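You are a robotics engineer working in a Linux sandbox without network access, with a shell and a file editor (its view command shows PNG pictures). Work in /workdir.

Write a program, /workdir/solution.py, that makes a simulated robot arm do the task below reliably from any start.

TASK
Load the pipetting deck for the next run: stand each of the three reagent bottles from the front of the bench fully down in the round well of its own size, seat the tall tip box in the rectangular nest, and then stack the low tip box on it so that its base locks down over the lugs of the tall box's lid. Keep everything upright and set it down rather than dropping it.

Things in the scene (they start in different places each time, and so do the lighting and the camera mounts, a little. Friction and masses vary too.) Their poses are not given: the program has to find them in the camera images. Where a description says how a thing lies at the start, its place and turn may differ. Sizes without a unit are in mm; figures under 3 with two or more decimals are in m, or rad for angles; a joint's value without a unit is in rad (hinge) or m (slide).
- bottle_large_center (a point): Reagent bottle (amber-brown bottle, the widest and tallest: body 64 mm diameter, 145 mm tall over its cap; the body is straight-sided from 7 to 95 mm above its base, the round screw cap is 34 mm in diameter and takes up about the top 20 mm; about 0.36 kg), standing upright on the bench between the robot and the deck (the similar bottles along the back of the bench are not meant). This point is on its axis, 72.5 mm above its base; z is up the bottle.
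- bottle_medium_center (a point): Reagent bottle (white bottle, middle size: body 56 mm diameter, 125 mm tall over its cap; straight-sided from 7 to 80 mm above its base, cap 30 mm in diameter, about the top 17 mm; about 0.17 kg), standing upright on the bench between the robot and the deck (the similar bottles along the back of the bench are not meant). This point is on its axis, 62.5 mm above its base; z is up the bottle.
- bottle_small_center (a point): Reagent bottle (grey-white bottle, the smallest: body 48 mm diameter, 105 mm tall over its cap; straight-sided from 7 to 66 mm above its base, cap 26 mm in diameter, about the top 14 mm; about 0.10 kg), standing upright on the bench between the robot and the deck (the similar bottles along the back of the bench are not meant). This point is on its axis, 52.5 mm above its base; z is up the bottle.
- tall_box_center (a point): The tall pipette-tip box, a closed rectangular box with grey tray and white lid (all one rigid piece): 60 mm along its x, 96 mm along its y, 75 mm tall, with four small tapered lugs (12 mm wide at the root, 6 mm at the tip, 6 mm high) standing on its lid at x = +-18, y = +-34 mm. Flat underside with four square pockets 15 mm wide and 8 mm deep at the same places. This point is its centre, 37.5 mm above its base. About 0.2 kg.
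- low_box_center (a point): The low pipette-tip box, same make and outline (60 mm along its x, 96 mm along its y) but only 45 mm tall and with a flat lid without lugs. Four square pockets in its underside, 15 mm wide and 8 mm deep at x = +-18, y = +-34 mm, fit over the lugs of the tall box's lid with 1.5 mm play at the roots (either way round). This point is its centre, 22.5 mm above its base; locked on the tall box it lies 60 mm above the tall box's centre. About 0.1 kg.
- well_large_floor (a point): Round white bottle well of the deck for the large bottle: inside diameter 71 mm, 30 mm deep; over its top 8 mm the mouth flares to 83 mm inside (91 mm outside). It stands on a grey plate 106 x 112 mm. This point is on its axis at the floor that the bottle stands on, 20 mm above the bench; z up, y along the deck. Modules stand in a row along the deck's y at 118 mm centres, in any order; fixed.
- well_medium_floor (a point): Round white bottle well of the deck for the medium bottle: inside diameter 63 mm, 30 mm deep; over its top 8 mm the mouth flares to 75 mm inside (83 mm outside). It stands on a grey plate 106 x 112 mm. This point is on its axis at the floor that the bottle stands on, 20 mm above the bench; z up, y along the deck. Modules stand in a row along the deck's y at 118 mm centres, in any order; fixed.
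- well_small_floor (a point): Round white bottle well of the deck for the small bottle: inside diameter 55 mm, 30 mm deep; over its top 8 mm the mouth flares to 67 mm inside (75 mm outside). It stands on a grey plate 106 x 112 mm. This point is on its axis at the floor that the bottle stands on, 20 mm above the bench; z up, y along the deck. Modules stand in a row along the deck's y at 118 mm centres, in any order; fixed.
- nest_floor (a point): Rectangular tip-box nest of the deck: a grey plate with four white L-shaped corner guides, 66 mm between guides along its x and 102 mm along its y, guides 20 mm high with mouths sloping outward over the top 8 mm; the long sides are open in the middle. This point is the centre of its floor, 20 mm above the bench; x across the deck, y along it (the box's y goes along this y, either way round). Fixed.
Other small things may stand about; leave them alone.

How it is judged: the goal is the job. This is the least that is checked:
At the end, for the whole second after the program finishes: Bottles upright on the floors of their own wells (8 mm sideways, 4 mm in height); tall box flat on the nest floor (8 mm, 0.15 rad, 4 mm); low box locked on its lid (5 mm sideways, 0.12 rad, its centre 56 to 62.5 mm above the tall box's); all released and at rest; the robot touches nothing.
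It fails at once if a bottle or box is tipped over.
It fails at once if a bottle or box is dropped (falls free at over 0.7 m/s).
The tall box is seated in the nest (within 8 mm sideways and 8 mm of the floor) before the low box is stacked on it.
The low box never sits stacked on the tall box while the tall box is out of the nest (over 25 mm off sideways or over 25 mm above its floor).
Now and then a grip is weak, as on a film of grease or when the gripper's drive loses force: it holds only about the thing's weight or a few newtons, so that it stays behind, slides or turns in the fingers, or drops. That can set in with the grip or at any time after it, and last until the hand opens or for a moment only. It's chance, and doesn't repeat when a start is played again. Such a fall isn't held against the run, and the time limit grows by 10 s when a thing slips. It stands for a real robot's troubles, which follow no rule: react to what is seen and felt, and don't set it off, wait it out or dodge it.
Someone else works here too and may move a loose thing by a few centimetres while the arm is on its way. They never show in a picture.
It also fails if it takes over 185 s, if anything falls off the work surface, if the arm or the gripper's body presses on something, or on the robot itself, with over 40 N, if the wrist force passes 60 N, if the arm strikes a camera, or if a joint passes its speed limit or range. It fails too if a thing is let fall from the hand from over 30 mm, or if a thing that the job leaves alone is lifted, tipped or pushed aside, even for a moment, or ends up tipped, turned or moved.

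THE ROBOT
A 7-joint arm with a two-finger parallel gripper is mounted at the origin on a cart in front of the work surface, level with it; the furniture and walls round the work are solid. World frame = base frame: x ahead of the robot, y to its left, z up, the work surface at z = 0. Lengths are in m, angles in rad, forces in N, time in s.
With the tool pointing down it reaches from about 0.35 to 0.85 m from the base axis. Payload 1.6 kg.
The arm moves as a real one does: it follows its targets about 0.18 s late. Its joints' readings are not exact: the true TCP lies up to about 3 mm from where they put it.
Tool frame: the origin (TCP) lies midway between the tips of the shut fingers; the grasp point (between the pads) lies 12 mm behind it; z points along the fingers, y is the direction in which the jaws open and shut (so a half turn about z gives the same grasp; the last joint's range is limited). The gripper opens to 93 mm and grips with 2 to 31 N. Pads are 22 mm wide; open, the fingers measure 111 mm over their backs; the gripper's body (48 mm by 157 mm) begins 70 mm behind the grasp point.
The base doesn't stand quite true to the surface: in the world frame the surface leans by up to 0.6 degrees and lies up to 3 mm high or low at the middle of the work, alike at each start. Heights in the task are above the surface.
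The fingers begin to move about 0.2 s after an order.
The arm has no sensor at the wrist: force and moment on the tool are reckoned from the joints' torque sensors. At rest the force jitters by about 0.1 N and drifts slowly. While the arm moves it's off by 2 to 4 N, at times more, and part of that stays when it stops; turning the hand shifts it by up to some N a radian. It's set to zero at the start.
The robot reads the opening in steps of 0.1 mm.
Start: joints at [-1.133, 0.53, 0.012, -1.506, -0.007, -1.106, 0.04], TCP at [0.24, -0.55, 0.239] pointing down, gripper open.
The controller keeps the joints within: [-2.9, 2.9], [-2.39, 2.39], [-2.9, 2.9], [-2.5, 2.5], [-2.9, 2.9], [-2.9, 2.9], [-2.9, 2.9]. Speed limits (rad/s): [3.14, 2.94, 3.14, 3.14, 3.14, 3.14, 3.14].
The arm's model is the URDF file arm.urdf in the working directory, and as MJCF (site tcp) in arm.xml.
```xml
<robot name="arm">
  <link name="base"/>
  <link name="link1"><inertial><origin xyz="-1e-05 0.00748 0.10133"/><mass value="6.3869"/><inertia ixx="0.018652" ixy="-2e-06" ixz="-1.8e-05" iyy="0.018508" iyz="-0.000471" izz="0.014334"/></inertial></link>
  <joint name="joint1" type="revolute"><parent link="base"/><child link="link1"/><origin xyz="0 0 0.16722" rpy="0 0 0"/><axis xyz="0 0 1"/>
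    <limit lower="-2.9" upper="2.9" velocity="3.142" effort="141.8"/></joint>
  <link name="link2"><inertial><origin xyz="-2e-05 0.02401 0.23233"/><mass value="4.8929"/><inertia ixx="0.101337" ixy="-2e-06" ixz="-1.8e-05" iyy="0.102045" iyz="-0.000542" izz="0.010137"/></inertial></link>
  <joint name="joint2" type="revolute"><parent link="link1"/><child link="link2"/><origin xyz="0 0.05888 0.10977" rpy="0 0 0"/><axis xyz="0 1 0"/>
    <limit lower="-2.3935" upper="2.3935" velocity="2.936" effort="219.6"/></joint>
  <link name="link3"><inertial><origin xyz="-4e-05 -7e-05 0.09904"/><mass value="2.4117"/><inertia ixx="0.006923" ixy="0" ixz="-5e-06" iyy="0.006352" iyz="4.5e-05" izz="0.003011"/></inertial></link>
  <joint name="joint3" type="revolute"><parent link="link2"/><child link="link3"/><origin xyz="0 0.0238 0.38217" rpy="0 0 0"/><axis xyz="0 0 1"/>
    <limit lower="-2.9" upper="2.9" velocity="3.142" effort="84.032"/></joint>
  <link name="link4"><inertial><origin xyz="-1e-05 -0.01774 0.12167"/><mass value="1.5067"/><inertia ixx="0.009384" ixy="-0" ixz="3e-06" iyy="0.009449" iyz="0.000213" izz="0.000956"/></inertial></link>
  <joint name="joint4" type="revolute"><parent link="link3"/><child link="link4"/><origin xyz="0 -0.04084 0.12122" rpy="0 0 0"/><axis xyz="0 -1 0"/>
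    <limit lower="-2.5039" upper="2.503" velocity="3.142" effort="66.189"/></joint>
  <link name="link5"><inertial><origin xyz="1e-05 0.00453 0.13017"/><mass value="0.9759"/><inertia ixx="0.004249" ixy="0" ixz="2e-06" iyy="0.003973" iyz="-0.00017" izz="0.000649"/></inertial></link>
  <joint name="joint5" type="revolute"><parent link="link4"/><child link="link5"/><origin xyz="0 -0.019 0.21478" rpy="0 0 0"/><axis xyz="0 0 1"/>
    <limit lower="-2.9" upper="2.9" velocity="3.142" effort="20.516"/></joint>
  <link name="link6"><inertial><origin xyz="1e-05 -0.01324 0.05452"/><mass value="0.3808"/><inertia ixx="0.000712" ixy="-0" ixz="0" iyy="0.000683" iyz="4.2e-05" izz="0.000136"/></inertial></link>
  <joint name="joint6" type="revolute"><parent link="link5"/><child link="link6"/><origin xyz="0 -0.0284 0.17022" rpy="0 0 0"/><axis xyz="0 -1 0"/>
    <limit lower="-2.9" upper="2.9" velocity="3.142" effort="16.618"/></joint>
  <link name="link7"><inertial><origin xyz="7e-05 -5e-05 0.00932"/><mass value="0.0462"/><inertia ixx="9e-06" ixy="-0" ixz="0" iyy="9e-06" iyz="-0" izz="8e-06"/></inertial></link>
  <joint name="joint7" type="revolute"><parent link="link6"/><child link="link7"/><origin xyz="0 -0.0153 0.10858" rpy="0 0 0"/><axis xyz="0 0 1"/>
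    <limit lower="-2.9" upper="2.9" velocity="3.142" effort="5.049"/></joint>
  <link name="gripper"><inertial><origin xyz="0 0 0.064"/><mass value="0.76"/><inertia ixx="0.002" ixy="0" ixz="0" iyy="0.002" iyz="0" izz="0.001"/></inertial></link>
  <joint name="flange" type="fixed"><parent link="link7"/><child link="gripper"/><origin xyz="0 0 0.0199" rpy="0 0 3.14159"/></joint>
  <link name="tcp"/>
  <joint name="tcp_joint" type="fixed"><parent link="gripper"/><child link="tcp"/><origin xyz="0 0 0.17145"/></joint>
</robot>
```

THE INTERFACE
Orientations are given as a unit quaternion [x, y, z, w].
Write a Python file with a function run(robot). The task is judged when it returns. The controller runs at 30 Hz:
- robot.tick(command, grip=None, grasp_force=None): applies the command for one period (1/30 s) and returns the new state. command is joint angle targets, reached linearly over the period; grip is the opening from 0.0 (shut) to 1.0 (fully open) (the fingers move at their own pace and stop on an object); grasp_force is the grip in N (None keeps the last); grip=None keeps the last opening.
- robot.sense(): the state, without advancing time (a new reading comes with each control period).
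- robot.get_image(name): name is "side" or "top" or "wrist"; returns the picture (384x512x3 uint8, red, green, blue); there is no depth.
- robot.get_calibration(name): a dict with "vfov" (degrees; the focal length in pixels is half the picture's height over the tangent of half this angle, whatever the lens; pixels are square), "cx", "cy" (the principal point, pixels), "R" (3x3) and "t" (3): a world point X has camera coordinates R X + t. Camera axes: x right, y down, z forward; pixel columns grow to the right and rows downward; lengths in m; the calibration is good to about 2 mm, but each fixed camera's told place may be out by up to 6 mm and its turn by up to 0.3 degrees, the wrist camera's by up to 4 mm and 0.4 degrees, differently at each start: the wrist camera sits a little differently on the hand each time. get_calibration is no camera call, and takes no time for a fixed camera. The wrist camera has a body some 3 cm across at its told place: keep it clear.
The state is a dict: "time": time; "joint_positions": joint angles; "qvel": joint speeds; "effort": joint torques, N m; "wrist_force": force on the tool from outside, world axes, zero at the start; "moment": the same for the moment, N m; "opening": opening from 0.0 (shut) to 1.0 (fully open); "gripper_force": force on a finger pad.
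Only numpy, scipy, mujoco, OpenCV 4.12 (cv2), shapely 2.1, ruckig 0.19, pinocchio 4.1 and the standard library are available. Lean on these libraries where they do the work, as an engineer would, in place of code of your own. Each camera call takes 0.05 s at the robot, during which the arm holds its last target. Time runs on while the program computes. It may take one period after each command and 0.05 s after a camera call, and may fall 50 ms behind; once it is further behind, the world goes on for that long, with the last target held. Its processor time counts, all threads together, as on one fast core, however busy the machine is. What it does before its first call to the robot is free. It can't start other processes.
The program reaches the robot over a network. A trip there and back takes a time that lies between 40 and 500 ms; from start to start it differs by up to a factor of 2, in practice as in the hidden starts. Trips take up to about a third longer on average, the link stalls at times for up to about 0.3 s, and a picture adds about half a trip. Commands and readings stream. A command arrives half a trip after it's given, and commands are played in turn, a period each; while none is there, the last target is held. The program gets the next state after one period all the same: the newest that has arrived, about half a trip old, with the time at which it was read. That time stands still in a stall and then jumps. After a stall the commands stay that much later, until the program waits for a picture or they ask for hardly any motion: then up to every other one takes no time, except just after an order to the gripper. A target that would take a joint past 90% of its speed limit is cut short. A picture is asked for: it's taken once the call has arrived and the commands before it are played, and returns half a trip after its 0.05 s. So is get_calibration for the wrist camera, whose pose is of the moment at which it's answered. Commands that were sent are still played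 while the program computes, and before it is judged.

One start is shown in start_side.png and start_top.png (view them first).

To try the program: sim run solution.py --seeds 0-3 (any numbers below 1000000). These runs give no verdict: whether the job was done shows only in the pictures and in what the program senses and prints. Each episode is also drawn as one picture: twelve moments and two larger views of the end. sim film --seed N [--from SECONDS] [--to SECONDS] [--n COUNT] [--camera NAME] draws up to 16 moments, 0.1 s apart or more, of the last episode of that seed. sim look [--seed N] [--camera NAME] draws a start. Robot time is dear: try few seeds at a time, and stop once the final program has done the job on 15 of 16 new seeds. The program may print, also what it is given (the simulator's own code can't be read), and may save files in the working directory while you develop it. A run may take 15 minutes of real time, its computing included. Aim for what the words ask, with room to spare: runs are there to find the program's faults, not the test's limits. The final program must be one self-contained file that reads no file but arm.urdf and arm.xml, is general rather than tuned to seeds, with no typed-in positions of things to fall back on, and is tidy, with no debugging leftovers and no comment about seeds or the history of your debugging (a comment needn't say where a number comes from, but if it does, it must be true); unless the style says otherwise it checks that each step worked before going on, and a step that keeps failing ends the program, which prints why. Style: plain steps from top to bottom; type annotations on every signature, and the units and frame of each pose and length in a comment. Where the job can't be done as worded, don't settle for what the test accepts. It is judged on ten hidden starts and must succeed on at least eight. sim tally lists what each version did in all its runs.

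View /workdir/start_side.png

View /workdir/start_top.png

```bash
cd /workdir; ls -la; cat arm.xml; sim --help; nproc; python -V
```

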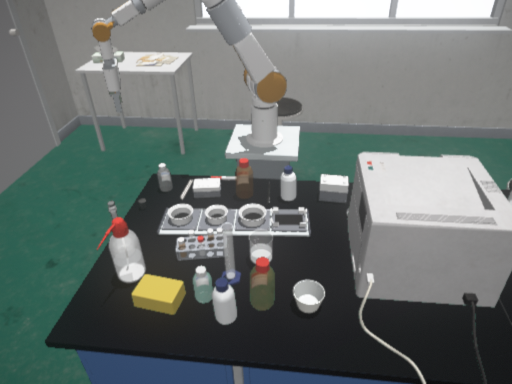

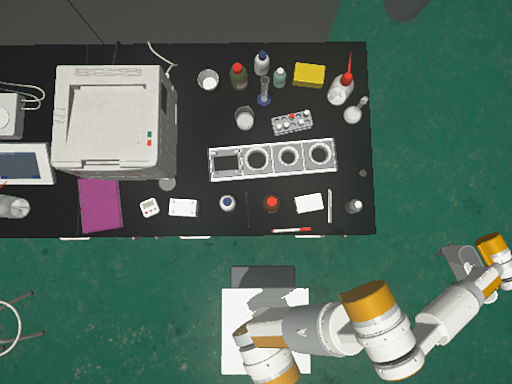

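```text
total 488
drwxr-xr-x  3 agent agent   4096 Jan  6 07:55 .
drwxr-xr-x 23 root  root    4096 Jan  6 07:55 ..
-rw-r--r--  1 agent agent   3467 Jan  1  1970 arm.urdf
-rw-r--r--  1 agent agent   2404 Jan  1  1970 arm.xml
drwxr-xr-x  2 agent agent   4096 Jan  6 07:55 pics
-rw-r--r--  1 agent agent 212105 Jan  1  1970 start_side.png
-rw-r--r--  1 agent agent 265177 Jan  1  1970 start_top.png
<mujoco model="arm">
  <compiler angle="radian" eulerseq="XYZ"/>
  <worldbody>
    <body name="link1" pos="0 0 0.16722" euler="0 0 0">
      <joint name="joint1" axis="0 0 1" range="-2.9 2.9" armature="4.08"/>
      <inertial pos="-1e-05 0.00748 0.10133" mass="6.3869" fullinertia="0.018652 0.018508 0.014334 -2e-06 -1.8e-05 -0.000471"/>
      <body name="link2" pos="0 0.05888 0.10977" euler="0 0 0">
        <joint name="joint2" axis="0 1 0" range="-2.3935 2.3935" armature="10.9"/>
        <inertial pos="-2e-05 0.02401 0.23233" mass="4.8929" fullinertia="0.101337 0.102045 0.010137 -2e-06 -1.8e-05 -0.000542"/>
        <body name="link3" pos="0 0.0238 0.38217" euler="0 0 0">
          <joint name="joint3" axis="0 0 1" range="-2.9 2.9" armature="2.23"/>
          <inertial pos="-4e-05 -7e-05 0.09904" mass="2.4117" fullinertia="0.006923 0.006352 0.003011 0 -5e-06 4.5e-05"/>
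          <body name="link4" pos="0 -0.04084 0.12122" euler="0 0 0">
            <joint name="joint4" axis="0 -1 0" range="-2.5039 2.503" armature="1.46"/>
            <inertial pos="-1e-05 -0.01774 0.12167" mass="1.5067" fullinertia="0.009384 0.009449 0.000956 -0 3e-06 0.000213"/>
            <body name="link5" pos="0 -0.019 0.21478" euler="0 0 0">
              <joint name="joint5" axis="0 0 1" range="-2.9 2.9" armature="0.145"/>
              <inertial pos="1e-05 0.00453 0.13017" mass="0.9759" fullinertia="0.004249 0.003973 0.000649 0 2e-06 -0.00017"/>
              <body name="link6" pos="0 -0.0284 0.17022" euler="0 0 0">
                <joint name="joint6" axis="0 -1 0" range="-2.9 2.9" armature="0.119"/>
                <inertial pos="1e-05 -0.01324 0.05452" mass="0.3808" fullinertia="0.000712 0.000683 0.000136 -0 0 4.2e-05"/>
                <body name="link7" pos="0 -0.0153 0.10858" euler="0 0 0">
                  <joint name="joint7" axis="0 0 1" range="-2.9 2.9" armature="0.00913"/>
                  <inertial pos="7e-05 -5e-05 0.00932" mass="0.0462" fullinertia="9e-06 9e-06 8e-06 -0 0 -0"/>
                  <body name="gripper" pos="0 0 0.0199" euler="0 0 3.14159">
                    <inertial pos="0 0 0.064" mass="0.76" diaginertia="0.002 0.002 0.001"/>
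                    <site name="tcp" pos="0 0 0.17145"/>
                  </body>
                </body>
              </body>
            </body>
          </body>
        </body>
      </body>
    </body>
  </worldbody>
</mujoco>usage: sim [-h] {run,look,film,tally} ...

positional arguments:
  {run,look,film,tally}

options:
  -h, --help            show this help message and exit
4
Python 3.13.15
```

```bash
cd /workdir; for c in run look film tally; do sim $c --help; done; for s in 0 1 2 3 4 5; do sim look --seed $s --camera top; done; ls pics; python -c "import matplotlib" ; python -c "import PIL"; pip list 2>/dev/null
```

```text
usage: sim run [-h] [--seeds SEEDS] [--film] program

positional arguments:
  program

options:
  -h, --help     show this help message and exit
  --seeds SEEDS
  --film
usage: sim look [-h] [--seed SEED] [--camera CAMERA]

options:
  -h, --help       show this help message and exit
  --seed SEED
  --camera CAMERA
usage: sim film [-h] [--seed SEED] [--from START] [--to STOP] [--n N]
                [--camera CAMERA]

options:
  -h, --help       show this help message and exit
  --seed SEED
  --from START
  --to STOP
  --n N
  --camera CAMERA
usage: sim tally [-h] [program]

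positional arguments:
  program

options:
  -h, --help  show this help message and exit
picture: /workdir/pics/look_1.png
picture: /workdir/pics/look_2.png
picture: /workdir/pics/look_3.png
picture: /workdir/pics/look_4.png
picture: /workdir/pics/look_5.png
picture: /workdir/pics/look_6.png
look_1.png
look_2.png
look_3.png
look_4.png
look_5.png
look_6.png
Traceback (most recent call last):
  File "<string>", line 1, in <module>
    import matplotlib
ModuleNotFoundError: No module named 'matplotlib'
```

```bash
cd /workdir; python -c "
import cv2,numpy as np
ims=[cv2.imread(f'pics/look_{i}.png') for i in range(1,7)]
print(ims[0].shape)
c=[cv2.resize(i[20:250,120:400],None,fx=2.2,fy=2.2,interpolation=cv2.INTER_CUBIC) for i in ims]
cv2.imwrite('m.png',np.vstack([np.hstack(c[:3]),np.hstack(c[3:])]))
"; sim look --seed 0 --camera wrist;  sim look --seed 0 --camera side
```

View /workdir/m.png

View /workdir/pics/look_7.png

```text
(384, 512, 3)
picture: /workdir/pics/look_7.png
picture: /workdir/pics/look_8.png
```

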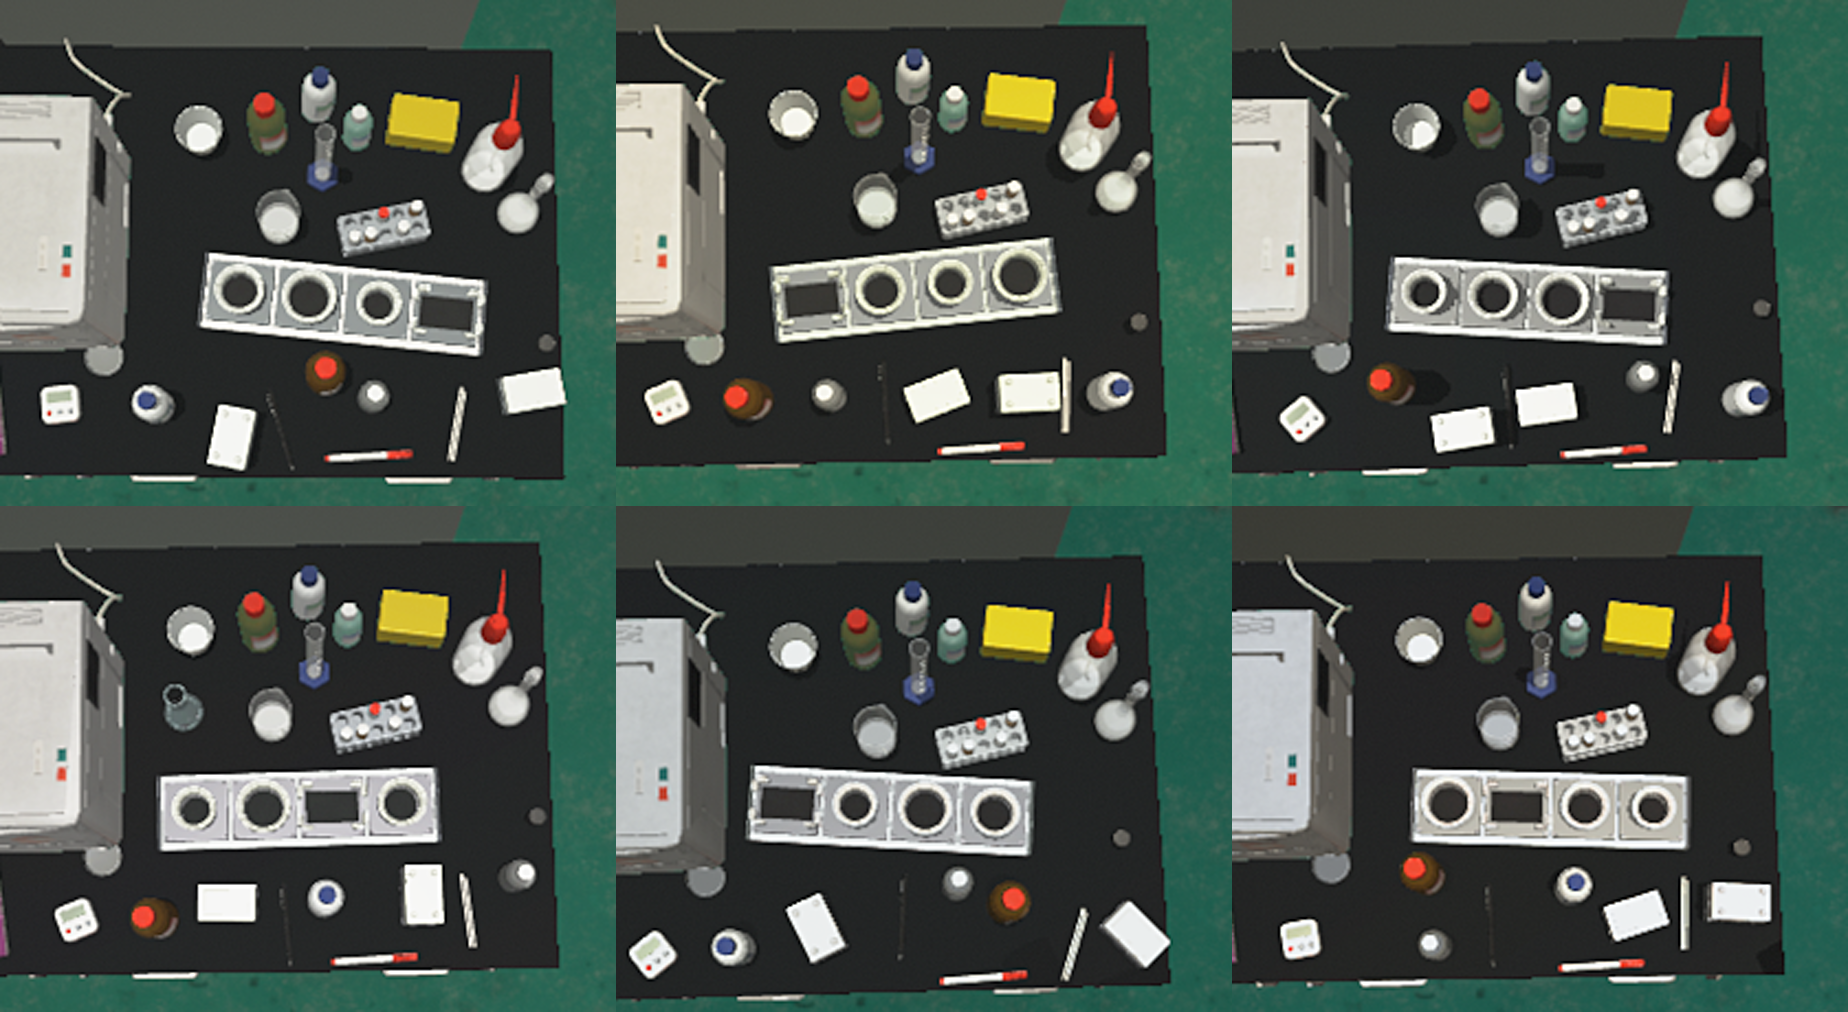

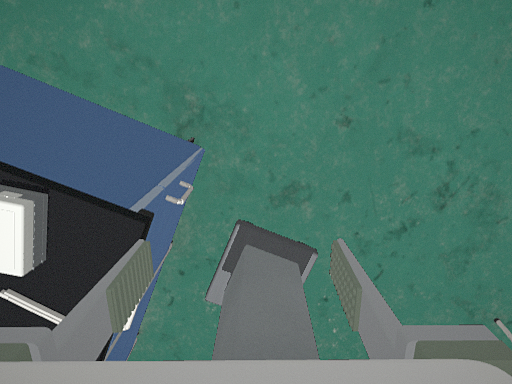

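```bash
cd /workdir; mkdir -p dev data; cat > dev/probe0.py <<'E'
import numpy as np, pickle, time
def run(robot):
    np.set_printoptions(precision=4,suppress=True)
    s=robot.sense(); print(s)
    out={}
    for n in ['side','top','wrist']:
        c=robot.get_calibration(n); print(n,c, 'pos',-np.array(c['R']).T@np.array(c['t']))
        out[n]=(robot.get_image(n),c); print(robot.sense()['time'])
    q=s['joint_positions']
    for i in range(10):
        s=robot.tick(q); print(s['time'],np.array(s['joint_positions']),np.array(s['wrist_force']))
    out['s']=s
    import os; print(os.getcwd(), __file__)
    pickle.dump(out,open('data/p0.pkl','wb'))
E
sim run dev/probe0.py --seeds 0; ls data
```

```text
seed 0: ran (2.24 s)
  peaks (forces smoothed over 0.04 s; joint_speed as a share of its limit): {'wrist_N': 0.02, 'joint_speed': 0.0}
  printed:
    {'time': 0.0, 'joint_positions': array([-1.1328,  0.5299,  0.0119, -1.5057, -0.0066, -1.1061,  0.0404]), 'qvel': array([-0.0007, -0.0006, -0.001 ,  0.0004,  0.0004,  0.0017,  0.0003]), 'effort': array([ -0.1101, -31.2375,  -1.2673,   9.5996,  -0.4214,   0.0257,
             0.0267]), 'wrist_force': array([0., 0., 0.]), 'moment': array([-0.002 , -0.0013, -0.003 ]), 'gripper_force': 0.0, 'opening': 0.9997532718300794}
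    side {'vfov': 52.83711934195434, 'cx': 256.3285557717559, 'cy': 186.98730249579916, 'R': array([[-0.146 ,  0.9893, -0.0047],
           [ 0.5274,  0.0738, -0.8464],
           [-0.837 , -0.1261, -0.5325]]), 't': array([ 0.0772, -0.194 ,  1.7848])} pos [1.6074 0.1629 0.7865]
    0.125
    top {'vfov': 55.05866552423921, 'cx': 256.91350877548876, 'cy': 184.84405066110935, 'R': array([[ 0.0027, -1.    , -0.0053],
           [-0.9937, -0.002 , -0.1121],
           [ 0.1121,  0.0055, -0.9937]]), 't': array([0.0271, 0.5362, 1.3373])} pos [0.3829 0.0208 1.3891]
    0.2667
    wrist {'vfov': 62.26205146737311, 'cx': 261.57477782123397, 'cy': 190.83979006670654, 'R': array([[-0.9164, -0.4003,  0.0007],
           [-0.3826,  0.8762,  0.2931],
           [-0.118 ,  0.2683, -0.9561]]), 't': array([-0.0116,  0.5351,  0.5731])} pos [ 0.2617 -0.6273  0.3911]
    0.525
    0.5583 [-1.1328  0.5299  0.0119 -1.5056 -0.0066 -1.1061  0.0404] [-0.2304 -0.1759  0.0628]
    0.6 [-1.1328  0.5299  0.0119 -1.5056 -0.0066 -1.1061  0.0404] [-0.0427 -0.244   0.0159]
    0.625 [-1.1328  0.5299  0.0119 -1.5056 -0.0066 -1.1061  0.0404] [-0.1067 -0.1241 -0.0465]
    0.6583 [-1.1328  0.5299  0.0119 -1.5056 -0.0066 -1.1061  0.0404] [-0.1144 -0.1363  0.0086]
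    0.6917 [-1.1328  0.5299  0.0119 -1.5056 -0.0066 -1.1061  0.0404] [-0.149  -0.1411  0.0709]
    0.7167 [-1.1328  0.5299  0.0119 -1.5056 -0.0066 -1.1061  0.0404] [-0.0141 -0.0672  0.051 ]
    0.7167 [-1.1328  0.5299  0.0119 -1.5056 -0.0066 -1.1061  0.0404] [-0.0141 -0.0672  0.051 ]
    0.8 [-1.1328  0.5299  0.0119 -1.5056 -0.0066 -1.1061  0.0404] [-0.1367 -0.0573  0.2158]
    0.8333 [-1.1328  0.5299  0.0119 -1.5056 -0.0066 -1.1061  0.0404] [ 0.0021 -0.1601  0.1167]
    0.8667 [-1.1328  0.5299  0.0119 -1.5056 -0.0066 -1.1061  0.0404] [-0.0008 -0.1364 -0.1472]
    /workdir /workdir/dev/probe0.py
seed 0 drawn, picture: /workdir/pics/film_1_0.png
1 run
p0.pkl
```

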